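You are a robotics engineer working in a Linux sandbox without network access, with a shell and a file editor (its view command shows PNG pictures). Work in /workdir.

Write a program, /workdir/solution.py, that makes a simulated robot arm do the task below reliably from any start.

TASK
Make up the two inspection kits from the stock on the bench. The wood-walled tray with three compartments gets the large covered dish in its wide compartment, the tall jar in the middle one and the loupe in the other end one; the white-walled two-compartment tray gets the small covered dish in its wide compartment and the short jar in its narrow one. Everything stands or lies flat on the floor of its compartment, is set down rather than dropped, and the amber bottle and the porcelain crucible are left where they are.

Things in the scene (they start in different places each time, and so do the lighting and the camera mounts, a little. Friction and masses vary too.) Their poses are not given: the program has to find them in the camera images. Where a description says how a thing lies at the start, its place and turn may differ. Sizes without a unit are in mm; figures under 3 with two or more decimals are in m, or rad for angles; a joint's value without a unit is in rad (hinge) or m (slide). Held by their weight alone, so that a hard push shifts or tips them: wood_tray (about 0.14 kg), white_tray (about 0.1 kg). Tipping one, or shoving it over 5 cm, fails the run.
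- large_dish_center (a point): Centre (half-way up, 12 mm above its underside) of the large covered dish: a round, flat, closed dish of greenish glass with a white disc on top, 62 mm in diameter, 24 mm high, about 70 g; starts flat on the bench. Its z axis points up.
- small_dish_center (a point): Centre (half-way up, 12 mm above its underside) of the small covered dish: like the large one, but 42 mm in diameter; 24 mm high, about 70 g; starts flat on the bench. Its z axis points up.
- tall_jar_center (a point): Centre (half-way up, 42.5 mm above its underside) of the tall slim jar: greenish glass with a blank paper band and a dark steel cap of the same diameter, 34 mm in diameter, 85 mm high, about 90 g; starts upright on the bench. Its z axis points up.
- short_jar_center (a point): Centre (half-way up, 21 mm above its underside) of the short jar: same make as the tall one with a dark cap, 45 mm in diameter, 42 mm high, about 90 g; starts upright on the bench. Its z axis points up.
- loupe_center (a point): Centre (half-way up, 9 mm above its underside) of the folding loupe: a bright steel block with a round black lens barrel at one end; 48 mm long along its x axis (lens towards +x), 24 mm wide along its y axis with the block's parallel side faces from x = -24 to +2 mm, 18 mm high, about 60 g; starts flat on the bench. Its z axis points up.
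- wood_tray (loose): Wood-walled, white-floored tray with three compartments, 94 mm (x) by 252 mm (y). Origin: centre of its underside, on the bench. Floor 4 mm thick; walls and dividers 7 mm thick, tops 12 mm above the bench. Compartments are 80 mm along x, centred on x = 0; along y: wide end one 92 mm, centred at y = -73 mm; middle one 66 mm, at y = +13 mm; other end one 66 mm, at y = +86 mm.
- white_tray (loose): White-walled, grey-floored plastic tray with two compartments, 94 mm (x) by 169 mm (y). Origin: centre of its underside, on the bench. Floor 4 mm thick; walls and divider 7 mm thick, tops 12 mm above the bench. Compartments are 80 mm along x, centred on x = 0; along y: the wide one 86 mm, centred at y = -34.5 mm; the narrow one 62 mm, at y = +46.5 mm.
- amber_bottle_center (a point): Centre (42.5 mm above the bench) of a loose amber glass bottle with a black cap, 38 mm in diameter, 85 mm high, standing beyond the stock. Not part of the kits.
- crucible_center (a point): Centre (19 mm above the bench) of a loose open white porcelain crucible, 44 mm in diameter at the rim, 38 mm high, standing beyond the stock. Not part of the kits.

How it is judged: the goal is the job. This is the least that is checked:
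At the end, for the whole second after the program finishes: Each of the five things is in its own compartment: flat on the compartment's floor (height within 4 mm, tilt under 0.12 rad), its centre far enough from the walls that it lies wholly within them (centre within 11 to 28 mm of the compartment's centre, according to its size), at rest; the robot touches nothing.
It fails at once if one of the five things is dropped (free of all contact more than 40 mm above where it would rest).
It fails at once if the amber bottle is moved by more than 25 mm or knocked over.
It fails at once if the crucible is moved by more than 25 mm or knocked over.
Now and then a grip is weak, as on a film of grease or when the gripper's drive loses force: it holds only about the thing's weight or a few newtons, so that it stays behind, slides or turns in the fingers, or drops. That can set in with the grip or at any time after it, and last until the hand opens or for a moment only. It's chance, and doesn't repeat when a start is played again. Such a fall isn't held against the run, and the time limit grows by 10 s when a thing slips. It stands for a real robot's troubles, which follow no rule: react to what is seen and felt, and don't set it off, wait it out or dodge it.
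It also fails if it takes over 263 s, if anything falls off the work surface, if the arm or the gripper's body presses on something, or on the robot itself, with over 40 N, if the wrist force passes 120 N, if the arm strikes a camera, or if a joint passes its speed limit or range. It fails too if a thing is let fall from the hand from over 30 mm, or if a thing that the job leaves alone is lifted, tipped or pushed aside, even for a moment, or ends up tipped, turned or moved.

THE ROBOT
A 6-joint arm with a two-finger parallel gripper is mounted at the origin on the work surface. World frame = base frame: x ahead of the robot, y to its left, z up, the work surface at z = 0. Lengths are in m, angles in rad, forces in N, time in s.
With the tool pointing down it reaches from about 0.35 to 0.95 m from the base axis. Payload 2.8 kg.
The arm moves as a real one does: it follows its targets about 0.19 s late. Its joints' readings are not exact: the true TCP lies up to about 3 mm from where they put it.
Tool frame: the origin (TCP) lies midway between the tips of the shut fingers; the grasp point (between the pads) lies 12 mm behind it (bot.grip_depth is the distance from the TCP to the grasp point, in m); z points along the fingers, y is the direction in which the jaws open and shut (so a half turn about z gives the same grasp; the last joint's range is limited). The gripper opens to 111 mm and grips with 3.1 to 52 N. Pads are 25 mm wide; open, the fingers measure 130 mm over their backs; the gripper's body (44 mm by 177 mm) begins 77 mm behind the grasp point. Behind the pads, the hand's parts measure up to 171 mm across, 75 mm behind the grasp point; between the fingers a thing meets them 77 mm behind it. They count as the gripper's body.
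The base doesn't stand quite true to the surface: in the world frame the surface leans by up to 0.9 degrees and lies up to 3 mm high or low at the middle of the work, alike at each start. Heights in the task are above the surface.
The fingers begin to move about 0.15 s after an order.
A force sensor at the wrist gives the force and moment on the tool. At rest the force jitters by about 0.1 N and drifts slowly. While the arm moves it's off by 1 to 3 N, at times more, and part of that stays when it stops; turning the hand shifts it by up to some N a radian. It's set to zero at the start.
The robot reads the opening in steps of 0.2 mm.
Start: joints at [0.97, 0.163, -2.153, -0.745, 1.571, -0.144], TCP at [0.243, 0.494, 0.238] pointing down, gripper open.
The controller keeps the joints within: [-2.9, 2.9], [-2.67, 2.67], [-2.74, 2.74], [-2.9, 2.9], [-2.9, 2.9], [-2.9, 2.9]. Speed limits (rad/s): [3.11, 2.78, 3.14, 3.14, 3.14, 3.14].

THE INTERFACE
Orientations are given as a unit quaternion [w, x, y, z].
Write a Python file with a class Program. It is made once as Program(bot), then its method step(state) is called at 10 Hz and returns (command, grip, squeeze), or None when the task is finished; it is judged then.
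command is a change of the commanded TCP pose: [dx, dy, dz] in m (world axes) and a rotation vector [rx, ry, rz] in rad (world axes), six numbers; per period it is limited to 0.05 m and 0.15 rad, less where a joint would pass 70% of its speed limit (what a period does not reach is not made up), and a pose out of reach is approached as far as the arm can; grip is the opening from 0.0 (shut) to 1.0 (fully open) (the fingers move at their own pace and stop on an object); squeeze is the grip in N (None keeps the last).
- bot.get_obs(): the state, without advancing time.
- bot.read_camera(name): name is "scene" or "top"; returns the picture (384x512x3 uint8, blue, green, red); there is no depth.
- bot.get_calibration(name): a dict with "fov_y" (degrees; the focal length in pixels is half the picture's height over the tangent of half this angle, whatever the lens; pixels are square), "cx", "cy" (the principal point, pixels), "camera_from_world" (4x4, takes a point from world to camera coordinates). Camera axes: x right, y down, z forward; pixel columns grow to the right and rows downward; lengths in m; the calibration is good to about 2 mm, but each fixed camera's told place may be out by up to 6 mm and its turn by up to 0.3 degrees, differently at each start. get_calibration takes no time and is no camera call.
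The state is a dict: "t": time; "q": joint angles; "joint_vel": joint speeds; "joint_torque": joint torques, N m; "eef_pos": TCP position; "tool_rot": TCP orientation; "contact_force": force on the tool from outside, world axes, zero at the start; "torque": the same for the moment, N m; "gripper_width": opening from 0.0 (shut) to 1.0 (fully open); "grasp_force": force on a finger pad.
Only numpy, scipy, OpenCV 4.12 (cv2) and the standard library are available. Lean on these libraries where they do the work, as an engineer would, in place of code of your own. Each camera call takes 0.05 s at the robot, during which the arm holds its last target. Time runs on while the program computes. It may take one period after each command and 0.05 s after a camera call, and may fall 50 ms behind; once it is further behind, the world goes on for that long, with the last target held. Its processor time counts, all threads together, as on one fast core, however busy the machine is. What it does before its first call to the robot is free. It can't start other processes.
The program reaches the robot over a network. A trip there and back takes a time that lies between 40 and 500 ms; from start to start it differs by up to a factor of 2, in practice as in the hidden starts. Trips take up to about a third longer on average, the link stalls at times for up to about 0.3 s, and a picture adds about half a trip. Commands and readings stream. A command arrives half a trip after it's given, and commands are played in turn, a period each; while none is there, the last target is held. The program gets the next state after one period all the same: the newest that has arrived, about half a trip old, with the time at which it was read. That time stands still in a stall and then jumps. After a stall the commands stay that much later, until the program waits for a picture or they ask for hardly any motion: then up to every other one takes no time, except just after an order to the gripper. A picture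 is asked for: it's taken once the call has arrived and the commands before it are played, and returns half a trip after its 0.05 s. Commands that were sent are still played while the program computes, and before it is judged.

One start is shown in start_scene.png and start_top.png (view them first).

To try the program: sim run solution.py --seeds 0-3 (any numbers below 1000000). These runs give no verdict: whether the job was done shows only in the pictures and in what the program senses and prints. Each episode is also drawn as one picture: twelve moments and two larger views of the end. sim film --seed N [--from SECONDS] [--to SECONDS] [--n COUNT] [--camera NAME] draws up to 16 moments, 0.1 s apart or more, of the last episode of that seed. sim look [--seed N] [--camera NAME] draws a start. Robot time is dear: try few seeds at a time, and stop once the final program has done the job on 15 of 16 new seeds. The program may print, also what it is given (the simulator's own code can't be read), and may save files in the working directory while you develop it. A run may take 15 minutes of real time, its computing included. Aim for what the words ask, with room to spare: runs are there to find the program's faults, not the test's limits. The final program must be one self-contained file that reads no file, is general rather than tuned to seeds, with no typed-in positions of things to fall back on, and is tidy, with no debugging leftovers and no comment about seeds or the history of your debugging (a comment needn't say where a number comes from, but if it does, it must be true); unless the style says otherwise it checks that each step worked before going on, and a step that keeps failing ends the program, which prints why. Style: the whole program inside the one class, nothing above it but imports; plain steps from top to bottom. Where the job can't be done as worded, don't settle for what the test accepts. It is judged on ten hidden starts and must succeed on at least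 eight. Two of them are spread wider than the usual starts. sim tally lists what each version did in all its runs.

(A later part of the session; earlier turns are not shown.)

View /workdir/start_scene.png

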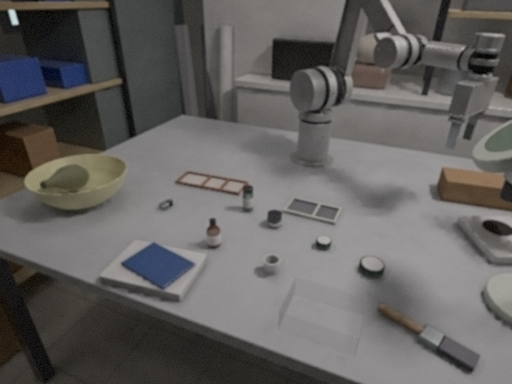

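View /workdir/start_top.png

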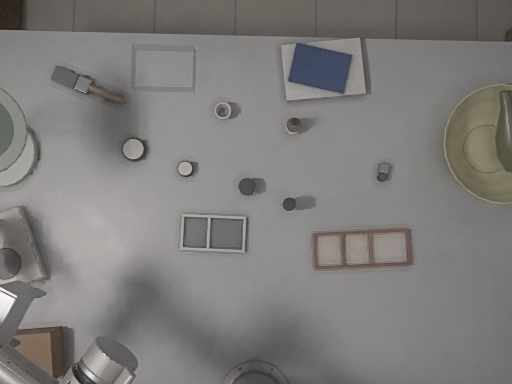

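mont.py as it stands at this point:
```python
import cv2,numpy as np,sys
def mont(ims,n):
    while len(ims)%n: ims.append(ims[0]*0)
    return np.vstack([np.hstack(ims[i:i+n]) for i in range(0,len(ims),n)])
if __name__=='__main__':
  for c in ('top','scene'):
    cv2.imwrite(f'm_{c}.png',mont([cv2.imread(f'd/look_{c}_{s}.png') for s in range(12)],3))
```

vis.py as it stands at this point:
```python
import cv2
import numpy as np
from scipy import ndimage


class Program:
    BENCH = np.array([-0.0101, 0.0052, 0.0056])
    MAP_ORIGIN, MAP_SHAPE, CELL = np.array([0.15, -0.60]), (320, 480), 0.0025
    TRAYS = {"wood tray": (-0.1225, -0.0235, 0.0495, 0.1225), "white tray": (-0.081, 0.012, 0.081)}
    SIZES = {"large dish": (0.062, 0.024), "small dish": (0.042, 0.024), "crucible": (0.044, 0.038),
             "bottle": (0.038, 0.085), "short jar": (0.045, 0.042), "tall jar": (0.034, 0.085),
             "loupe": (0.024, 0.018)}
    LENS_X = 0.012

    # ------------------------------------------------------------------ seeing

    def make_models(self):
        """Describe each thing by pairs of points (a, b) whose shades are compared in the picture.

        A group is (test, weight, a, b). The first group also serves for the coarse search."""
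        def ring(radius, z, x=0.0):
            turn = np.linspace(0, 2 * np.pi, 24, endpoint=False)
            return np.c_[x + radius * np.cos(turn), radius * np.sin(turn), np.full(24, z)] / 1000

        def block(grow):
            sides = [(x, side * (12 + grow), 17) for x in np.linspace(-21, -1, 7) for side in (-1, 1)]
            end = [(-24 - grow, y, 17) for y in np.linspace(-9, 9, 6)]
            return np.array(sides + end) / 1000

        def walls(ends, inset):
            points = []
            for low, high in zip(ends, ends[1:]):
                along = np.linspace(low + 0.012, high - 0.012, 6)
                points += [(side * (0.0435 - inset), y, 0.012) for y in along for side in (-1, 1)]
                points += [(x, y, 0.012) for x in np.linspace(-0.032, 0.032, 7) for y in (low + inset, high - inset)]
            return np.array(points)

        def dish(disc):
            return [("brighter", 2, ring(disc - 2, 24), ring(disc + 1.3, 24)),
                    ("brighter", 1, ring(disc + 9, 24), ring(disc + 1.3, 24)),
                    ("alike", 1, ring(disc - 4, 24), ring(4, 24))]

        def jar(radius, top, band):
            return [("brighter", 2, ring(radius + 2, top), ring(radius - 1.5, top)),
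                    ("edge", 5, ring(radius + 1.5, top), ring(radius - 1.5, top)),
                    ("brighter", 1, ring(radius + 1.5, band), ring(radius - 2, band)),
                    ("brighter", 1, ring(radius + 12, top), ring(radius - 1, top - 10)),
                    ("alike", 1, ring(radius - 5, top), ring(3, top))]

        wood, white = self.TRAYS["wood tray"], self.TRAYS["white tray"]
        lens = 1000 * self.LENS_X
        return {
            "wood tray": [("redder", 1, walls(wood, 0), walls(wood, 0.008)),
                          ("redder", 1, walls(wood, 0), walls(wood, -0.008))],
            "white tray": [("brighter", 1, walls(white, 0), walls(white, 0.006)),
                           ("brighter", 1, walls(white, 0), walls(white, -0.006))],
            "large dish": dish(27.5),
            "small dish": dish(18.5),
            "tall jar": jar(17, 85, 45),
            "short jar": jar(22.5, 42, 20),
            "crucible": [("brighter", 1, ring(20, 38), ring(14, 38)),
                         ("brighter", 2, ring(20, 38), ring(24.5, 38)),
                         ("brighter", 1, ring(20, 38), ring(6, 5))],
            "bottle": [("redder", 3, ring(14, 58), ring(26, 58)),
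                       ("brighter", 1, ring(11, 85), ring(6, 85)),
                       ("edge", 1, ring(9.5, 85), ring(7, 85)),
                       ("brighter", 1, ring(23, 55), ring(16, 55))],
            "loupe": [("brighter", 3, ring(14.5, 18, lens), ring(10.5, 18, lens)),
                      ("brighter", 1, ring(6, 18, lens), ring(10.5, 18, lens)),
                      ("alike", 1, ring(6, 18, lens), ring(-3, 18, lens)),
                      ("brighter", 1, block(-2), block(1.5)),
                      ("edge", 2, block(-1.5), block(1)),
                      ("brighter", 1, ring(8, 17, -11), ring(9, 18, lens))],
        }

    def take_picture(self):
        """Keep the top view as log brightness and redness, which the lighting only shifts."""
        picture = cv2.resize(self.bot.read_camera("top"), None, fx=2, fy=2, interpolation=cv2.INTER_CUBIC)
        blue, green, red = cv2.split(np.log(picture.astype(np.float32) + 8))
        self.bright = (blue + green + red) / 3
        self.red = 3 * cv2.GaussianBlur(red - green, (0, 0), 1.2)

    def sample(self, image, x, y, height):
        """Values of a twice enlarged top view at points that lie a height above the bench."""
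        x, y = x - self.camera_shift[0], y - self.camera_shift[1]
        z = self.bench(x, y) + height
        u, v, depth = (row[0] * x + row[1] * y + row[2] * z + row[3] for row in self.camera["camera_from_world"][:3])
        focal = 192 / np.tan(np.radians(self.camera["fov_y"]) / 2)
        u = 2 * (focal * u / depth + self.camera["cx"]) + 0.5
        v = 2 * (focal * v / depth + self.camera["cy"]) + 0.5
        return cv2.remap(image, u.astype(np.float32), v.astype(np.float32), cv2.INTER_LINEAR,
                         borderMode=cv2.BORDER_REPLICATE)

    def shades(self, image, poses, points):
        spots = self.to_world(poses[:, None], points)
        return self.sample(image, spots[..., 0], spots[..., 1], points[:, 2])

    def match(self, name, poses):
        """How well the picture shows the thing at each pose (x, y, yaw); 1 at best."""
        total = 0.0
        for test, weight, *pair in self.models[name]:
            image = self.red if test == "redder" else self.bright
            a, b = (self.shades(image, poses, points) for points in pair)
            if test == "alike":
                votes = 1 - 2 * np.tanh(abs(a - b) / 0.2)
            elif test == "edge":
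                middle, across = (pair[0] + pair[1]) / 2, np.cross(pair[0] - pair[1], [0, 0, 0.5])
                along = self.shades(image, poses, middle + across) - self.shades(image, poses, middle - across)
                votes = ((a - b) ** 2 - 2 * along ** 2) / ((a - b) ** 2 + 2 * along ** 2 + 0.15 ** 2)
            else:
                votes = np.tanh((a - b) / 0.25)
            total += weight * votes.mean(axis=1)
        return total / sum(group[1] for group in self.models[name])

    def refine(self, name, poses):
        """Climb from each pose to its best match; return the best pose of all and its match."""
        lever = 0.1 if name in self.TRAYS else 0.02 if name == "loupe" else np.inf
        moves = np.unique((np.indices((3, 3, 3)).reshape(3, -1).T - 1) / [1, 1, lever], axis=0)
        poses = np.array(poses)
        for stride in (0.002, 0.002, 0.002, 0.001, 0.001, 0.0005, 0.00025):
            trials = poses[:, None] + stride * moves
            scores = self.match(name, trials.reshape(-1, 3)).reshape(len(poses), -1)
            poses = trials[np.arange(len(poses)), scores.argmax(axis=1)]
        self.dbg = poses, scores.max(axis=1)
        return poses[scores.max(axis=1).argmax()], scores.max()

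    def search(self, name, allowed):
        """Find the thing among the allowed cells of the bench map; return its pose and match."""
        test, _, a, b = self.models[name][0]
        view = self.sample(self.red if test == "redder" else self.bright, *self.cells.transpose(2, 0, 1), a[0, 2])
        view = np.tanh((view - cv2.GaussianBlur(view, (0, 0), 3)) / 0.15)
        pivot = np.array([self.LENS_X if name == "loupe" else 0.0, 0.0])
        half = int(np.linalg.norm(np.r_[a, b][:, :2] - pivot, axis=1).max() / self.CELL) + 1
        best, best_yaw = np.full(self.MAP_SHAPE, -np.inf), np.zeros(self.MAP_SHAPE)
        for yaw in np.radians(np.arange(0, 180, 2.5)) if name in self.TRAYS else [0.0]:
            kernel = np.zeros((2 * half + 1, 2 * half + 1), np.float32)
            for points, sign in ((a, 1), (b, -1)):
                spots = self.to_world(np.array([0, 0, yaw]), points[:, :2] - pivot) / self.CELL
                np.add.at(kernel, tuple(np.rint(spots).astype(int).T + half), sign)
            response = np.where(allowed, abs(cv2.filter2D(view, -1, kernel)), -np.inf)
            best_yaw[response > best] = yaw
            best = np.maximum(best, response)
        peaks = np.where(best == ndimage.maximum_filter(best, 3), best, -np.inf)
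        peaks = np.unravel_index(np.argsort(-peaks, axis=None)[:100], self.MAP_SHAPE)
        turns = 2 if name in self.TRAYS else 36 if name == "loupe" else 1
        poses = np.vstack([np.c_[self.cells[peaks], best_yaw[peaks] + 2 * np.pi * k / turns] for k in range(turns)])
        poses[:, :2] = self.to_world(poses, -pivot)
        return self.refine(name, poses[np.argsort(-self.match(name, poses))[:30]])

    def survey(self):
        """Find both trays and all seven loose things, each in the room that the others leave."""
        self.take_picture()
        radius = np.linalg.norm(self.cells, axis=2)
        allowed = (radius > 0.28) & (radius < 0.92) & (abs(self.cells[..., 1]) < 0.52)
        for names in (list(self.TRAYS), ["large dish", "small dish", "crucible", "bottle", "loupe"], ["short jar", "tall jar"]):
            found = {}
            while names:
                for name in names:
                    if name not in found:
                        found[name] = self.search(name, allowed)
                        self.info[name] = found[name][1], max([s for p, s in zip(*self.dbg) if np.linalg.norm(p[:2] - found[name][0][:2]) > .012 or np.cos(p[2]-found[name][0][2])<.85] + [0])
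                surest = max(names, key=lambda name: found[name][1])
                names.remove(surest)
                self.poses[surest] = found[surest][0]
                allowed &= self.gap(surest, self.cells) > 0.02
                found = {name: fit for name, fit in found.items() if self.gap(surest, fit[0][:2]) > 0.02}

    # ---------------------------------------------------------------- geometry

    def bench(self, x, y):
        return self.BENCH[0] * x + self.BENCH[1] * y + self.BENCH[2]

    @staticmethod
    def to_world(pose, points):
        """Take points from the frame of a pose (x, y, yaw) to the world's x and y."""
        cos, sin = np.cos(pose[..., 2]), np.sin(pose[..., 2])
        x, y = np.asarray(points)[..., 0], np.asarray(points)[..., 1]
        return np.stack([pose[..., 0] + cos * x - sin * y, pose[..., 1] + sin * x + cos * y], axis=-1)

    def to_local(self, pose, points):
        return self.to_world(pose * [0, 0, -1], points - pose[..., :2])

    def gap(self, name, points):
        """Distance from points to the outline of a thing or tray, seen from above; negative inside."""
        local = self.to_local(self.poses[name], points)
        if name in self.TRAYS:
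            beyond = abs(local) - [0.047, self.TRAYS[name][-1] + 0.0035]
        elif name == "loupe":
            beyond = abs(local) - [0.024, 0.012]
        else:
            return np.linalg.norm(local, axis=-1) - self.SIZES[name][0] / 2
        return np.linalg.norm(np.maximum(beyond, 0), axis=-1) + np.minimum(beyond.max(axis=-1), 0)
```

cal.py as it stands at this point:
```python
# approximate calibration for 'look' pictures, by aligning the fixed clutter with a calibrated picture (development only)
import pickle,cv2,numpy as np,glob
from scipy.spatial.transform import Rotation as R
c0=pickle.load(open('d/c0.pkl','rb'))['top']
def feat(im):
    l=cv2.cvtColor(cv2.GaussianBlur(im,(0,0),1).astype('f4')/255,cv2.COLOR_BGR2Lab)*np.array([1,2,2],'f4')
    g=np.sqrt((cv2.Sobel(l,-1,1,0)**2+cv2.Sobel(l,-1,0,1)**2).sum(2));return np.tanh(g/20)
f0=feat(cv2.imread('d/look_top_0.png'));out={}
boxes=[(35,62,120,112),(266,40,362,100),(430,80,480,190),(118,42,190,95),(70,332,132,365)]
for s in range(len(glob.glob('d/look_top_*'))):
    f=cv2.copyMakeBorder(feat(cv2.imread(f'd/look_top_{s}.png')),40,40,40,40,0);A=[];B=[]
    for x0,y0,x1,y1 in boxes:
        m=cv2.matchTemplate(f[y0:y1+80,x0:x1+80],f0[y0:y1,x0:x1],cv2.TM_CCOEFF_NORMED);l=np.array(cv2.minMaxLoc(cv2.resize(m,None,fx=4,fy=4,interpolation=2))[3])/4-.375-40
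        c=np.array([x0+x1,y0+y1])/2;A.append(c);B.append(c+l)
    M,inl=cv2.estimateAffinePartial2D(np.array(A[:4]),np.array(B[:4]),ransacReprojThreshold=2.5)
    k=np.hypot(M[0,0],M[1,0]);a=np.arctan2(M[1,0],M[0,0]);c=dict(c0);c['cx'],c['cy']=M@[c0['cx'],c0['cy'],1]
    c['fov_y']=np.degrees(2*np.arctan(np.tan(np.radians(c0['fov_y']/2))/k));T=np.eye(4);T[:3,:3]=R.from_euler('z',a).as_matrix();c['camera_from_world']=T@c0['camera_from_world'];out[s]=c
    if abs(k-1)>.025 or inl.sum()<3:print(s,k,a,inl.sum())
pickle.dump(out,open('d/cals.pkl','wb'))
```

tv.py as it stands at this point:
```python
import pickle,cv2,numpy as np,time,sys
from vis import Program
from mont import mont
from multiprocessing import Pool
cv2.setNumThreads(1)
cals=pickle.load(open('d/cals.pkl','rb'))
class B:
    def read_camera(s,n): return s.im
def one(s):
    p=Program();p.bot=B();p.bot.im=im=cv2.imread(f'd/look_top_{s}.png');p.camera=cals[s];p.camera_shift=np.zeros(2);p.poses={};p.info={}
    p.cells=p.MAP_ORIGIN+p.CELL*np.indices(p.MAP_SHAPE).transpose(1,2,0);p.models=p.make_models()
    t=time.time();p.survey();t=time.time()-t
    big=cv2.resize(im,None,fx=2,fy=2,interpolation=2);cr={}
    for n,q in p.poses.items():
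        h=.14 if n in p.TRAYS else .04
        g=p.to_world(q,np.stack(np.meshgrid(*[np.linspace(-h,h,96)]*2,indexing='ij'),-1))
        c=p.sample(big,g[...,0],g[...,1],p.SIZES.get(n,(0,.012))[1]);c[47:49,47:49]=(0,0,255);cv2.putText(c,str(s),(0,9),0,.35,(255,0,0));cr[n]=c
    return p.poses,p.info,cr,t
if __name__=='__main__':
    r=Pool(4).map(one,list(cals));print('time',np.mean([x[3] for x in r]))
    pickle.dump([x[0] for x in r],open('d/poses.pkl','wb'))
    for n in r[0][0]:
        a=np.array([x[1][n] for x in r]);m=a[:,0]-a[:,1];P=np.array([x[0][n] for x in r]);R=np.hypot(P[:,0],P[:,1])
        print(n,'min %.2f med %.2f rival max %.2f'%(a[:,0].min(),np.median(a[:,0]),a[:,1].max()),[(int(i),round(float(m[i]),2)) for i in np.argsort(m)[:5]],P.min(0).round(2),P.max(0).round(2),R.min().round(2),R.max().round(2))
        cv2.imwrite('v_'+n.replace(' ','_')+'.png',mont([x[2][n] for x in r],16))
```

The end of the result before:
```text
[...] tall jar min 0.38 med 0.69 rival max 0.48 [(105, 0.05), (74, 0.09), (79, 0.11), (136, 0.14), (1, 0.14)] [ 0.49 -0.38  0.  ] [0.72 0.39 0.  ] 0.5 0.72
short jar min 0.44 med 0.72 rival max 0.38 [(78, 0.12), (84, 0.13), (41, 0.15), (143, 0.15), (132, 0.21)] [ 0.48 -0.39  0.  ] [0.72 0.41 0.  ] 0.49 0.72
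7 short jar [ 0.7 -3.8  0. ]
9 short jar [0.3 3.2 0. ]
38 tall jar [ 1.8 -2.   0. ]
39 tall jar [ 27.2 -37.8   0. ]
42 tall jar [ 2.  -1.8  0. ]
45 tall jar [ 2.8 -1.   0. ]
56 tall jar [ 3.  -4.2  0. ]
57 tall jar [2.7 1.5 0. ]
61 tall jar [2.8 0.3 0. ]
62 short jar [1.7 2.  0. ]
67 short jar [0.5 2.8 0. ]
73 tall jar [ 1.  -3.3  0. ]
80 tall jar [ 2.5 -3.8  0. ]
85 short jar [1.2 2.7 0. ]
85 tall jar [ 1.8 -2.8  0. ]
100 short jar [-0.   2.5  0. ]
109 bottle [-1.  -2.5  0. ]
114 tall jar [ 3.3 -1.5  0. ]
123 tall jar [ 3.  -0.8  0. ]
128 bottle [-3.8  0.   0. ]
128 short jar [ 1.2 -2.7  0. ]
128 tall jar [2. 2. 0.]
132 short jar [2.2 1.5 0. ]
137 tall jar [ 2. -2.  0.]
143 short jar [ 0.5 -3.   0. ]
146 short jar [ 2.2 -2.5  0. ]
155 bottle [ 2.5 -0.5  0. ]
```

```bash
cd /workdir; cat > head.txt <<'E'
import itertools

import cv2
import numpy as np
from scipy import ndimage
from scipy.spatial.transform import Rotation


class Program:
    """Makes up the two inspection kits. Each step is a generator of commands; `job` lists the steps.

    A pose is (x, y, yaw). A hand pose is (x, y, z, yaw, pitch): the jaws move across the yaw,
    and the pitch leans the hand about that same direction. Heights are above the bench."""

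    # Width between the jaws, and height.
    SIZES = {"large dish": (0.062, 0.024), "small dish": (0.042, 0.024), "loupe": (0.024, 0.018),
             "short jar": (0.045, 0.042), "tall jar": (0.034, 0.085),
             "bottle": (0.038, 0.085), "crucible": (0.044, 0.038)}
    # The middles of each tray's cross walls, along its y.
    TRAYS = {"wood tray": (-0.1225, -0.0235, 0.0495, 0.1225), "white tray": (-0.081, 0.012, 0.081)}
    # Tray, compartment, and the fingertips' height on the thing; in the preferred order, low things first.
    KITS = {"small dish": ("white tray", 0, 0.009), "large dish": ("wood tray", 0, 0.010),
            "loupe": ("wood tray", 2, 0.005), "short jar": ("white tray", 1, 0.024),
            "tall jar": ("wood tray", 1, 0.066)}
    FLOOR, WALL_TOP, HALF_WALL, HALF_INSIDE = 0.004, 0.012, 0.0035, 0.040
    LENS_X, LOUPE_GRIP_X = 0.012, -0.006

    # The bench's plane z = a x + b y + c, measured with the fingertips; it is alike at each start.
    BENCH = (-0.0101, 0.0052, 0.0056)
    MAP_ORIGIN, MAP_SHAPE, CELL = (0.15, -0.60), (320, 480), 0.0025

    FULL_OPENING, FINGER, HALF_PAD, BODY_ABOVE_TIPS = 0.111, 0.0095, 0.0125, 0.0865
    FIRM, LIGHT = 20.0, 6.0
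    TRAVEL_HEIGHT, LOW_CARRY, HIGH_CARRY = 0.125, 0.028, 0.110
    TRAVEL_SPEED, CARRY_SPEED, VERTICAL_SPEED = 0.28, 0.11, 0.07
    LEAST_MATCH, TRIES = 0.3, 4

    class GiveUp(Exception):
        """A step cannot be done."""

    def __init__(self, bot):
        self.bot = bot
        self.models = self.make_models()
        self.cells = self.MAP_ORIGIN + self.CELL * np.indices(self.MAP_SHAPE).transpose(1, 2, 0)
        radius = np.linalg.norm(self.cells, axis=2)
        self.work_area = (radius > 0.28) & (radius < 0.95) & (abs(self.cells[..., 1]) < 0.52)
        self.camera = bot.get_calibration("top")
        self.camera_shift = np.zeros(2)
        self.bright = self.red = self.clutter_map = None
        self.poses, self.scores = {}, {}
        self.state = bot.get_obs()
        self.park = self.measured_hand()
        self.hand = self.park.copy()
        self.opening, self.squeeze = self.FULL_OPENING, self.FIRM
        self.commands = self.job()

    def step(self, state):
        self.state = state
        try:
            return next(self.commands, None)
        except self.GiveUp as reason:
            print(f"Stopped: {reason}")
            return None

    # ----------------------------------------------------------------- the job

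    def job(self):
        self.survey()
        yield from self.align_camera()
        tries = dict.fromkeys(self.KITS, 0)
        while waiting := [name for name in self.KITS if not self.is_home(name)]:
            name, pick, place, opening = self.plan_transfer(waiting)
            tries[name] += 1
            if tries[name] > self.TRIES:
                raise self.GiveUp(f"the {name} is not in its compartment after {self.TRIES} tries")
            if (yield from self.grasp(name, pick, opening)) and (yield from self.carry(name, pick, place)):
                yield from self.set_down(name, place)
            yield from self.let_go()
            yield from self.look_again([name])
        print("Both kits are made up.")

    def survey(self):
        """Find both trays, the seven loose things and the clutter around them."""
        self.take_picture()
        self.locate(self.TRAYS, self.work_area)
        off_trays = np.all([self.gap(tray, self.cells) > 0.005 for tray in self.TRAYS], axis=0)
        self.locate(self.SIZES, self.work_area & off_trays)
        self.map_clutter()

    def align_camera(self):
        """Centre a dish between the jaws in two directions; where it is then seen gives the camera's error."""
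        pinches = []
        for name, pick, opening in self.plan_pinches():
            for _ in range(self.TRIES):
                held = yield from self.grasp(name, pick, opening)
                where = self.measured_hand()
                yield from self.let_go()
                if held:
                    pinches.append((name, where[:2], np.array([-np.sin(where[3]), np.cos(where[3])])))
                    break
            else:
                raise self.GiveUp(f"the {name} is not where the camera sees it")
        yield from self.look_again([name for name, _, _ in pinches])
        self.camera_shift = sum(jaws * (jaws @ (where - self.poses[name][:2])) for name, where, jaws in pinches)
        if np.linalg.norm(self.camera_shift) > 0.025:
            raise self.GiveUp("the camera and the hand disagree by more than the calibration allows")
        for pose in self.poses.values():
            pose[:2] += self.camera_shift

    def grasp(self, name, pick, opening):
        """Come down astride the thing and shut the jaws; tell whether they hold its width."""
        self.opening = opening
        yield from self.move(self.at_height(pick, self.TRAVEL_HEIGHT), self.TRAVEL_SPEED)
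        yield from self.arrive()
        yield from self.move(self.raised(pick, 0.006), self.VERTICAL_SPEED)
        yield from self.move(pick, 0.012)
        yield from self.arrive()
        self.opening, self.squeeze = 0.0, self.LIGHT
        yield from self.wait_until(lambda: self.state["grasp_force"] > self.LIGHT / 2 or self.width() < 0.005, 2.5)
        self.squeeze = self.FIRM
        yield from self.wait(0.4)
        self.hand[:3] = self.state["eef_pos"]
        if abs(self.width() - self.SIZES[name][0]) > 0.005:
            print(f"The jaws shut to {1000 * self.width():.0f} mm, which is not the width of the {name}.")
            return False
        return True

    def carry(self, name, pick, place):
        """Lift the thing and bring it over its compartment; tell whether it is still in the hand."""
        def lost():
            return self.width() < 0.6 * self.SIZES[name][0]

        path = self.plan_carry(name, pick, place)
        yield from self.move(path[0], 0.03)
        yield from self.arrive()
        yield from self.follow(path, self.CARRY_SPEED, stop=lost)
        yield from self.arrive()
        if lost():
            print(f"The {name} slipped out of the hand.")
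        return not lost()

    def set_down(self, name, place):
        """Lower the thing until the tray bears it. A light grip lets it slide rather than be pressed."""
        def borne():
            return self.state["contact_force"][2] - hanging > 1.5

        yield from self.wait(0.3)
        hanging = self.state["contact_force"][2]
        yield from self.move(self.raised(place, 0.010), 0.025)
        self.squeeze = self.LIGHT
        yield from self.move(self.raised(place, -0.0005), 0.008)
        yield from self.arrive()
        lowest = self.bench(*place[:2]) + self.FLOOR + 0.002
        for _ in range(10):
            if (yield from self.wait_until(borne, 1.0)) or self.width() < 0.005 or self.hand[2] < lowest:
                break
            yield from self.move(self.raised(self.hand, -0.001), 0.008)
        if not borne():
            print(f"The {name} was not felt to touch down.")

    def let_go(self):
        """Open a little and rise straight up. An empty hand opens only once it is clear."""
        if self.width() > 0.005:
            self.opening = min(self.width() + 0.011, self.FULL_OPENING)
            if not (yield from self.wait_until(lambda: self.width() > self.opening - 0.002, 4.0)):
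                raise self.GiveUp("the gripper does not open")
        yield from self.move(self.raised(self.hand, 0.020), 0.03)
        yield from self.move(self.at_height(self.hand, self.TRAVEL_HEIGHT), 1.5 * self.VERTICAL_SPEED)
        self.opening = self.FULL_OPENING

    def look_again(self, handled):
        """Take the arm out of the view, and find afresh what was handled or is no longer in its place."""
        yield from self.move(self.park, self.TRAVEL_SPEED)
        yield from self.wait(0.3)
        before = self.bright
        self.take_picture()
        change = self.from_above(cv2.GaussianBlur(self.bright - before, (0, 0), 1.5), 0.03)
        changed = abs(change - np.median(change)) > 0.12
        missing = []
        for name, pose in list(self.poses.items()):
            self.poses[name], score = self.refine(name, [pose])
            if name in handled or score < 0.75 * self.scores[name]:
                changed |= np.linalg.norm(self.cells - pose[:2], axis=2) < 0.01
                missing.append(name)
                del self.poses[name]
        self.locate([name for name in missing if name in self.TRAYS], self.work_area)
        self.locate([name for name in missing if name in self.SIZES],
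                    self.work_area & ndimage.maximum_filter(changed, 21))

    def is_home(self, name):
        tray, compartment, _ = self.KITS[name]
        return self.room(tray, compartment, self.outline(name)).min() > 0.002

    # ---------------------------------------------------------------- planning

    def plan_pinches(self):
        """Two grasps of a dish, at right angles, with the most room for a camera that is still out."""
        options = {}
        for name, turn in itertools.product(("small dish", "large dish"), range(-9, 9)):
            opening = self.SIZES[name][0] + 0.040
            pick = self.pick_pose(name, np.radians(10 * turn), 0.0, self.KITS[name][2])
            if self.reachable(pick):
                options[name, turn] = self.roominess(name, pick, opening, 0.030), (name, pick, opening)
        pairs = [(a, b) for a, b in itertools.product(options, repeat=2) if a[1] - b[1] == 9]
        if not pairs:
            raise self.GiveUp("neither dish is within reach")

        def merit(pair):
            aside = sum(abs(self.poses[name][1]) for name, _ in pair)
            return min(options[key][0] for key in pair) - 0.005 * aside - 1e-5 * abs(pair[1][1])

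        return [options[key][1] for key in max(pairs, key=merit)]

    def plan_transfer(self, waiting):
        """Choose the next thing, the hand's poses to pick it and to place it, and the opening."""
        options = []
        for rank, name in enumerate(waiting):
            tray, compartment, grip_height = self.KITS[name]
            target = self.to_world(self.poses[tray], [0.0, np.mean(self.TRAYS[tray][compartment:compartment + 2])])
            place_yaw = (self.poses[tray][2] + np.pi / 2) % np.pi - np.pi / 2
            if name == "loupe":
                turns = (self.poses[name][2] - place_yaw) % np.pi - np.array([0, np.pi])
            else:
                turns = np.radians(np.arange(-120, 121, 10))
            rest = self.rest_height(name)
            usual = rest + grip_height
            for turn, tips in itertools.product(turns, {usual, max(usual, self.WALL_TOP + 0.002)}):
                # Close to the base, the elbow's range only lets a leaning hand reach.
                for pitch in (0.0, 0.1, -0.1, 0.2, -0.2, 0.3, -0.3, 0.4, -0.4):
                    pick = self.pick_pose(name, place_yaw + turn, pitch, tips)
                    in_hand = self.to_local(pick[[0, 1, 3]], self.poses[name][:2])
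                    place = np.r_[self.to_world(np.r_[target, place_yaw], -in_hand), 0.0, place_yaw, pitch]
                    place = self.at_height(place, self.height(pick) - rest + self.FLOOR)
                    if self.reachable(np.array([self.raised(end, rise) for end in (pick, place)
                                                for rise in (0.0, 0.04, 0.08)])).all():
                        break
                else:
                    continue
                for spare in (0.024, 0.016):
                    opening = self.SIZES[name][0] + spare
                    room = self.roominess(name, pick, opening, 0.020)
                    merit = (room + 4 * min(room, 0.010) + 0.8 * spare - 0.001 * abs(turn) - 0.01 * abs(pitch)
                             - 4 * (tips - usual) - 0.006 * rank)
                    if room > 0.001:
                        options.append((merit, name, pick, place, opening))
        if not options:
            raise self.GiveUp(f"no clear grasp within reach for: {', '.join(waiting)}")
        return max(options, key=lambda option: option[0])[1:]

    def pick_pose(self, name, yaw, pitch, tips):
        """The hand's pose on a thing, with the lowest corner of its pads at the height `tips`."""
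        spot = self.to_world(self.poses[name], [self.LOUPE_GRIP_X if name == "loupe" else 0.0, 0.0])
        return self.at_height(np.r_[spot, 0.0, yaw, pitch], tips + self.HALF_PAD * abs(np.sin(pitch)))

    def roominess(self, name, hand, opening, plenty):
        """The hand's least distance from other things, up to `plenty`; it counts for less near clutter."""
        def patch(half_width, near, far):
            across = np.linspace(near, far, 10)
            return np.array(list(itertools.product(np.linspace(-half_width, half_width, 5), np.r_[across, -across])))

        pose, lean = hand[[0, 1, 3]], np.sin(hand[4])
        fingers = self.to_world(pose, patch(self.HALF_PAD + 0.04 * abs(lean), self.SIZES[name][0] / 2,
                                            opening / 2 + self.FINGER) + [0.04 * lean, 0])
        body = self.to_world(pose, patch(0.022, 0.005, 0.089) + [self.BODY_ABOVE_TIPS * lean, 0])
        body_height = self.height(hand) + self.BODY_ABOVE_TIPS * np.cos(hand[4]) - 0.022 * abs(lean)
        gaps = [plenty]
        for other, (_, tall) in self.SIZES.items():
            if other != name:
                gaps.append(self.gap(other, fingers).min())
                if tall + 0.012 > body_height and self.rest_height(other) + tall + 0.004 > body_height:
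                    gaps.append(self.gap(other, body).min())
        if self.height(hand) - self.HALF_PAD * abs(lean) < self.WALL_TOP + 0.0015:
            gaps.append(self.wall_gap(fingers).min())
        clutter = min(self.clutter_gap(fingers).min(), self.clutter_gap(body).min() + 0.005)
        return min(gaps) * np.interp(clutter, [-0.06, 0.0, 0.02], [0.3, 0.6, 1.0])

    def plan_carry(self, name, pick, place):
        """A curve that keeps the thing low, where a fall does least harm, and away from the other things.

        Where there is no way between them, it goes over them."""
        def bends(lengths):
            turns = np.radians(np.arange(0, 360, 30))
            return [np.zeros(2)] + [length * np.array([np.cos(a), np.sin(a)]) for length in lengths for a in turns]

        start, end = pick[:2], place[:2]
        controls = np.array([(start, start + a, end + b, end)
                             for a in bends((0.08, 0.18, 0.32)) for b in bends((0.1, 0.25))])
        u = np.linspace(0, 1, 50)
        curves = np.stack([(1 - u) ** 3, 3 * u * (1 - u) ** 2, 3 * u ** 2 * (1 - u), u ** 3], axis=1) @ controls
        strides = np.linalg.norm(np.diff(curves, axis=1, prepend=curves[:, :1]), axis=2) + 1e-9
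        progress = strides.cumsum(axis=1) / strides.sum(axis=1, keepdims=True)
        grip_height = self.height(place) - self.FLOOR
        z = self.bench(curves[..., 0], curves[..., 1]) + grip_height + self.LOW_CARRY
        yaw = pick[3] + (place[3] - pick[3]) * (1 - np.cos(np.pi * progress)) / 2
        paths = np.dstack([curves, z, yaw, np.full_like(z, pick[4])])

        # Three discs cover the load and the two fingers.
        half = self.SIZES[name][0] / 2
        discs = [(self.to_world(paths[..., [0, 1, 3]], [0.0, y]), radius) for y, radius in
                 ((0.0, 0.031 if name == "loupe" else half), (half + 0.003, 0.014), (-half - 0.003, 0.014))]
        gaps = np.min([self.gap(other, spots) - radius
                       for other in self.SIZES if other != name for spots, radius in discs], axis=0)
        over_tray = np.min([self.gap(tray, curves) for tray in self.TRAYS], axis=0) < half
        near_clutter = np.clip(1 - (self.clutter_gap(curves) - half) / 0.07, 0, None)
        near_things = np.clip(1 - gaps / 0.05, 0, None)
        cost = (strides * (1 + 2 * over_tray + 10 * near_clutter ** 2 + 20 * near_things ** 2)).sum(axis=1)

        low = self.reachable(paths).all(axis=1) & (gaps.min(axis=1) >= min(0.009, gaps[0, [0, -1]].min() - 0.001))
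        if low.any():
            return paths[low][cost[low].argmin()]
        paths[..., 2] += self.HIGH_CARRY - self.LOW_CARRY
        return paths[np.argmin(cost + 100 * (~self.reachable(paths)).sum(axis=1))]

    def reachable(self, hands):
        """Whether hand poses leave the elbow and the last joint within their ranges."""
        shoulder_height, side_offset, wrist_link, tool_length = 0.2974, 0.0791, 0.2192, 0.2319
        yaw, pitch = hands[..., 3], hands[..., 4]
        up = np.stack([np.sin(pitch) * np.cos(yaw), np.sin(pitch) * np.sin(yaw), np.cos(pitch)], axis=-1)
        x, y, z = np.moveaxis(hands[..., :3] + tool_length * up, -1, 0)
        out = np.sqrt(np.maximum(x ** 2 + y ** 2 - side_offset ** 2, 0))
        swing = np.arctan2(y, x) - np.arctan2(side_offset, out)
        lean = np.arctan(np.tan(pitch) * np.cos(yaw - swing))
        span = np.hypot(np.maximum(out - wrist_link * np.cos(lean), 0), z + wrist_link * np.sin(lean) - shoulder_height)
        return (span > 0.174) & (span < 0.74) & (abs(swing - yaw) < 2.75)

    # ------------------------------------------------------------------ moving

    def move(self, goal, speed):
        """Go to a hand pose, swinging round the base rather than cutting past it."""
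        ends = [np.r_[np.hypot(*hand[:2]), np.arctan2(hand[1], hand[0]), hand[2:]] for hand in (self.hand, goal)]
        radius, angle, *rest = np.linspace(*ends, 50).T
        yield from self.follow(np.column_stack([radius * np.cos(angle), radius * np.sin(angle), *rest]), speed)

    def follow(self, path, speed, stop=lambda: False):
        """Run along hand poses at a mean speed, starting and ending gently."""
        strides = np.diff(path, axis=0)
        times = np.maximum(np.linalg.norm(strides[:, :3], axis=1) / speed, np.linalg.norm(strides[:, 3:], axis=1) / 0.7)
        times = np.r_[0, times.cumsum()]
        count = max(3, int(np.ceil(times[-1] / 0.1)))
        for share in (1 - np.cos(np.pi * np.arange(1, count + 1) / count)) / 2:
            if stop():
                return
            yield self.command(np.array([np.interp(share * times[-1], times, column) for column in path.T]))

    def arrive(self):
        """Wait for the arm to reach its target; make up for any motion that the controller has cut."""
        def there():
            return np.linalg.norm(self.state["eef_pos"] - goal[:3]) < 0.003 and abs(self.state["joint_vel"]).max() < 0.04

        goal = self.hand.copy()
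        for _ in range(3):
            if (yield from self.wait_until(there, 3.0)):
                return
            self.hand = self.measured_hand()
            if np.linalg.norm(self.state["contact_force"]) > 25:
                yield from self.move(self.raised(self.hand, 0.015), 0.03)
                raise self.GiveUp("something blocks the hand")
            yield from self.move(goal, 0.03)
        raise self.GiveUp("the arm does not reach its target")

    def wait(self, seconds):
        yield from self.wait_until(lambda: False, seconds)

    def wait_until(self, done, seconds):
        for _ in range(round(seconds / 0.1)):
            if done():
                break
            yield self.command(self.hand)
        return done()

    def command(self, hand):
        now, then = (Rotation.from_euler("ZYX", [pose[3], pose[4], np.pi]) for pose in (self.hand, hand))
        change = np.r_[hand[:3] - self.hand[:3], (then * now.inv()).as_rotvec()]
        self.hand = hand
        return change, self.opening / self.FULL_OPENING, self.squeeze

    def measured_hand(self):
        yaw, pitch, _ = Rotation.from_quat(np.roll(self.state["tool_rot"], -1)).as_euler("ZYX")
        return np.r_[self.state["eef_pos"], yaw, pitch]

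    def width(self):
        return self.state["gripper_width"] * self.FULL_OPENING

E
cat > tail.txt <<'E'
    def locate(self, names, allowed):
        """Find things, the surest first, each in the room that those already found leave.

        The jars come last, since a glinting cap can match worse than the crucible's mouth does."""
        for known in self.poses.keys() & self.SIZES.keys() if self.SIZES.keys() & set(names) else ():
            allowed = allowed & (self.gap(known, self.cells) > 0.01)
        for group in ([name for name in names if "jar" not in name], [name for name in names if "jar" in name]):
            found = {}
            while group:
                found = {name: found.get(name) or self.search(name, allowed) for name in group}
                surest = max(group, key=lambda name: found[name][1])
                group.remove(surest)
                self.poses[surest], self.scores[surest] = found[surest]
                if self.scores[surest] < self.LEAST_MATCH:
                    raise self.GiveUp(f"the {surest} is not to be seen")
                allowed = allowed & (self.gap(surest, self.cells) > 0.015)
                found = {name: fit for name, fit in found.items() if self.gap(surest, fit[0][:2]) > 0.015}

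    def map_clutter(self):
        """Map the distance from whatever else lies about: long sharp outlines that belong to nothing known."""
        view = self.from_above(self.bright, 0.02)
        edges = ndimage.gaussian_gradient_magnitude(view, 1.0) > 0.025
        for name in self.poses:
            edges &= self.gap(name, self.cells) > 0.025
        clutter = np.zeros(self.MAP_SHAPE, np.uint8)
        for contour in cv2.findContours(edges.astype(np.uint8), cv2.RETR_EXTERNAL, cv2.CHAIN_APPROX_SIMPLE)[0]:
            if max(cv2.minAreaRect(contour)[1]) * self.CELL > 0.12:
                cv2.drawContours(clutter, [contour], -1, 1, cv2.FILLED)
        self.clutter_map = self.CELL * (ndimage.distance_transform_edt(1 - clutter)
                                        - ndimage.distance_transform_edt(clutter))

    # ---------------------------------------------------------------- geometry

    def bench(self, x, y):
        return self.BENCH[0] * x + self.BENCH[1] * y + self.BENCH[2]

    def height(self, hand):
        return hand[2] - self.bench(*hand[:2])

    def at_height(self, hand, height):
        return self.raised(hand, height - self.height(hand))

    @staticmethod
    def raised(hand, rise):
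        return hand + [0, 0, rise, 0, 0]

    @staticmethod
    def to_world(pose, points):
        """Take points from the frame of a pose to the world's x and y."""
        cos, sin = np.cos(pose[..., 2]), np.sin(pose[..., 2])
        x, y = np.asarray(points)[..., 0], np.asarray(points)[..., 1]
        return np.stack([pose[..., 0] + cos * x - sin * y, pose[..., 1] + sin * x + cos * y], axis=-1)

    def to_local(self, pose, points):
        return self.to_world(pose * [0, 0, -1], points - pose[..., :2])

    def outline(self, name):
        if name == "loupe":
            return self.to_world(self.poses[name], list(itertools.product(np.linspace(-0.024, 0.024, 9), (-0.012, 0.012))))
        turn = np.linspace(0, 2 * np.pi, 36)
        return self.poses[name][:2] + self.SIZES[name][0] / 2 * np.c_[np.cos(turn), np.sin(turn)]

    def gap(self, name, points):
        """Distance from points to the outline of a thing or tray, seen from above; negative inside."""
        local = self.to_local(self.poses[name], points)
        if name in self.TRAYS:
            beyond = abs(local) - [self.HALF_INSIDE + 2 * self.HALF_WALL, self.TRAYS[name][-1] + self.HALF_WALL]
        elif name == "loupe":
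            beyond = abs(local) - [0.024, 0.012]
        else:
            return np.linalg.norm(local, axis=-1) - self.SIZES[name][0] / 2
        return np.linalg.norm(np.maximum(beyond, 0), axis=-1) + np.minimum(beyond.max(axis=-1), 0)

    def room(self, tray, compartment, points):
        """Distance from points to the nearest wall of a compartment; negative outside it."""
        x, y = np.moveaxis(self.to_local(self.poses[tray], points), -1, 0)
        low, high = self.TRAYS[tray][compartment:compartment + 2]
        return np.minimum(self.HALF_INSIDE - abs(x), np.minimum(y - low, high - y) - self.HALF_WALL)

    def wall_gap(self, points):
        """Distance from points, inside the trays or outside, to the nearest wall."""
        inside = [self.room(tray, compartment, points) for tray, compartment, _ in self.KITS.values()]
        return np.max([np.min([self.gap(tray, points) for tray in self.TRAYS], axis=0), *inside], axis=0)

    def clutter_gap(self, points):
        cells = np.moveaxis((points - self.MAP_ORIGIN) / self.CELL, -1, 0)
        return ndimage.map_coordinates(self.clutter_map, cells, order=1, mode="nearest")

    def rest_height(self, name):
        """Height of the middle of a thing's underside: propped on a wall, on a tray's floor or on the bench."""
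        in_tray = min(self.gap(tray, self.poses[name][:2]) for tray in self.TRAYS) < 0
        ground = self.FLOOR if in_tray else 0.0
        return (ground + self.WALL_TOP) / 2 if self.wall_gap(self.outline(name)).min() < -0.002 else ground
E
python3 - <<'E'
s=open('vis.py').read()
m=s[s.index('    # ------------------------------------------------------------------ seeing'):s.index('    def survey')]
m=m.replace("        self.dbg = poses, scores.max(axis=1)\n","")
m=m.replace('self.sample(self.red if test == "redder" else self.bright, *self.cells.transpose(2, 0, 1), a[0, 2])','self.from_above(self.red if test == "redder" else self.bright, a[0, 2])')
m=m.replace('    def shades(','''    def from_above(self, image, height):
        return self.sample(image, self.cells[..., 0], self.cells[..., 1], height)

    def shades(''')
m=m.replace('''        peaks = np.where(best == ndimage.maximum_filter(best, 3), best, -np.inf)
        peaks = np.unravel_index(np.argsort(-peaks, axis=None)[:100], self.MAP_SHAPE)
''','''        peaks = allowed & (best == ndimage.maximum_filter(best, 3))
        peaks = tuple(np.argwhere(peaks)[np.argsort(-best[peaks])[:100]].T)
''')
open('solution.py','w').write(open('head.txt').read()+m+open('tail.txt').read())
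E
cat > tp.py <<'E'
import pickle,cv2,numpy as np,time,sys
from solution import Program
from mont import mont
from multiprocessing import Pool
cv2.setNumThreads(1)
cals=pickle.load(open('d/cals.pkl','rb'));ref=pickle.load(open('d/poses.pkl','rb'))
class B:
    def __init__(s,k): s.k=k
    def read_camera(s,n): return cv2.imread(f'd/look_top_{s.k}.png')
    def get_calibration(s,n): return cals[s.k]
    def get_obs(s): return dict(eef_pos=np.array([.243,.494,.238]),tool_rot=np.array([0,.849,.529,0]))
def one(s):
    p=Program(B(s));p.survey();msg=[]
    for n in ref[s]:
        if np.linalg.norm(ref[s][n][:2]-p.poses[n][:2])>.004: msg.append('DIFF '+n)
    im=np.ascontiguousarray(p.from_above(cv2.resize(p.bot.read_camera(0),None,fx=2,fy=2),.02));im[p.clutter_map<=0,2]=255
    pin=p.plan_pinches();r=min(p.roominess(*x,.03) for x in pin)
    if r<.02: msg.append('pinch %.0f'%(r*1e3))
    w=list(p.KITS);t=time.time()
    while w:
        try:n,a,b,o=p.plan_transfer(w)
        except p.GiveUp as e: msg.append(str(e));break
        r=p.roominess(n,a,o,.02);path=p.plan_carry(n,a,b)
        hi=p.height(path[0])-p.height(a)>.05
        rp=p.roominess(n,p.raised(b,0),p.SIZES[n][0]+.011,.02)
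        if r<.01 or hi or a[4] or rp<.003 or(n=='tall jar' and 'loupe' in w): msg.append(f'{n} room {r*1e3:.0f} place {rp*1e3:.0f} high {hi} pitch {a[4]} left {len(w)}')
        cv2.polylines(im,[((path[:,:2]-p.MAP_ORIGIN)/p.CELL)[:,::-1].astype('i4')],False,[(255,0,0),(0,160,0),(0,0,255),(0,255,255),(255,0,255)][5-len(w)])
        ih=p.to_local(a[[0,1,3]],p.poses[n][:2]);p.poses[n]=np.r_[p.to_world(b[[0,1,3]],ih),p.poses[n][2]+b[3]-a[3]];assert p.is_home(n);w.remove(n)
    cv2.putText(im,str(s),(0,12),0,.5,(255,0,0))
    return msg,im,time.time()-t
if __name__=='__main__':
    r=Pool(4).map(one,list(cals));print(np.mean([x[2] for x in r]))
    for s,x in enumerate(r):
        if x[0]:print(s,x[0])
    cv2.imwrite('z.png',mont([x[1] for x in r[:20]],4))
E
python3 tp.py
```

View /workdir/z.png

```text
0.4780269041657448
1 ['tall jar room 20 place 20 high False pitch 0.0 left 2', 'loupe room 10 place 6 high False pitch 0.1 left 1']
3 ['tall jar room 20 place 20 high False pitch 0.0 left 2', 'loupe room 10 place 6 high False pitch 0.0 left 1']
4 ['large dish room 20 place 20 high False pitch 0.1 left 4']
19 ['tall jar room 20 place 20 high False pitch 0.0 left 2', 'loupe room 9 place 6 high False pitch 0.0 left 1']
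22 ['loupe room 20 place 6 high False pitch 0.1 left 3']
24 ['loupe room 20 place 6 high False pitch 0.1 left 3']
26 ['tall jar room 20 place 20 high False pitch 0.0 left 2']
30 ['pinch 15']
41 ['tall jar room 20 place 20 high False pitch 0.0 left 2']
43 ['large dish room 20 place 20 high False pitch 0.1 left 4']
47 ['loupe room 20 place 6 high True pitch 0.0 left 3']
77 ['tall jar room 20 place 20 high False pitch 0.0 left 2']
79 ['tall jar room 20 place 20 high False pitch 0.0 left 2']
81 ['loupe room 19 place 6 high False pitch 0.1 left 3']
82 ['tall jar room 20 place 20 high False pitch 0.0 left 2', 'loupe room 10 place 6 high False pitch 0.0 left 1']
84 ['loupe room 20 place 6 high True pitch 0.0 left 3']
90 ['large dish room 20 place 20 high False pitch 0.1 left 4']
91 ['tall jar room 20 place 20 high False pitch 0.0 left 2']
98 ['loupe room 20 place 6 high False pitch 0.1 left 3']
105 ['DIFF tall jar']
106 ['loupe room 20 place 6 high False pitch 0.1 left 3']
125 ['large dish room 20 place 20 high False pitch 0.1 left 4']
128 ['tall jar room 20 place 20 high False pitch 0.0 left 2']
129 ['tall jar room 20 place 20 high False pitch 0.0 left 2']
132 ['loupe room 20 place 6 high False pitch 0.1 left 3']
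134 ['loupe room 20 place 6 high False pitch 0.1 left 3']
135 ['loupe room 20 place 6 high True pitch 0.0 left 3']
136 ['tall jar room 20 place 20 high False pitch 0.0 left 2', 'loupe room 10 place 6 high False pitch 0.0 left 1']
142 ['loupe room 20 place 6 high False pitch 0.1 left 3']
152 ['loupe room 20 place 6 high False pitch 0.1 left 3']
```

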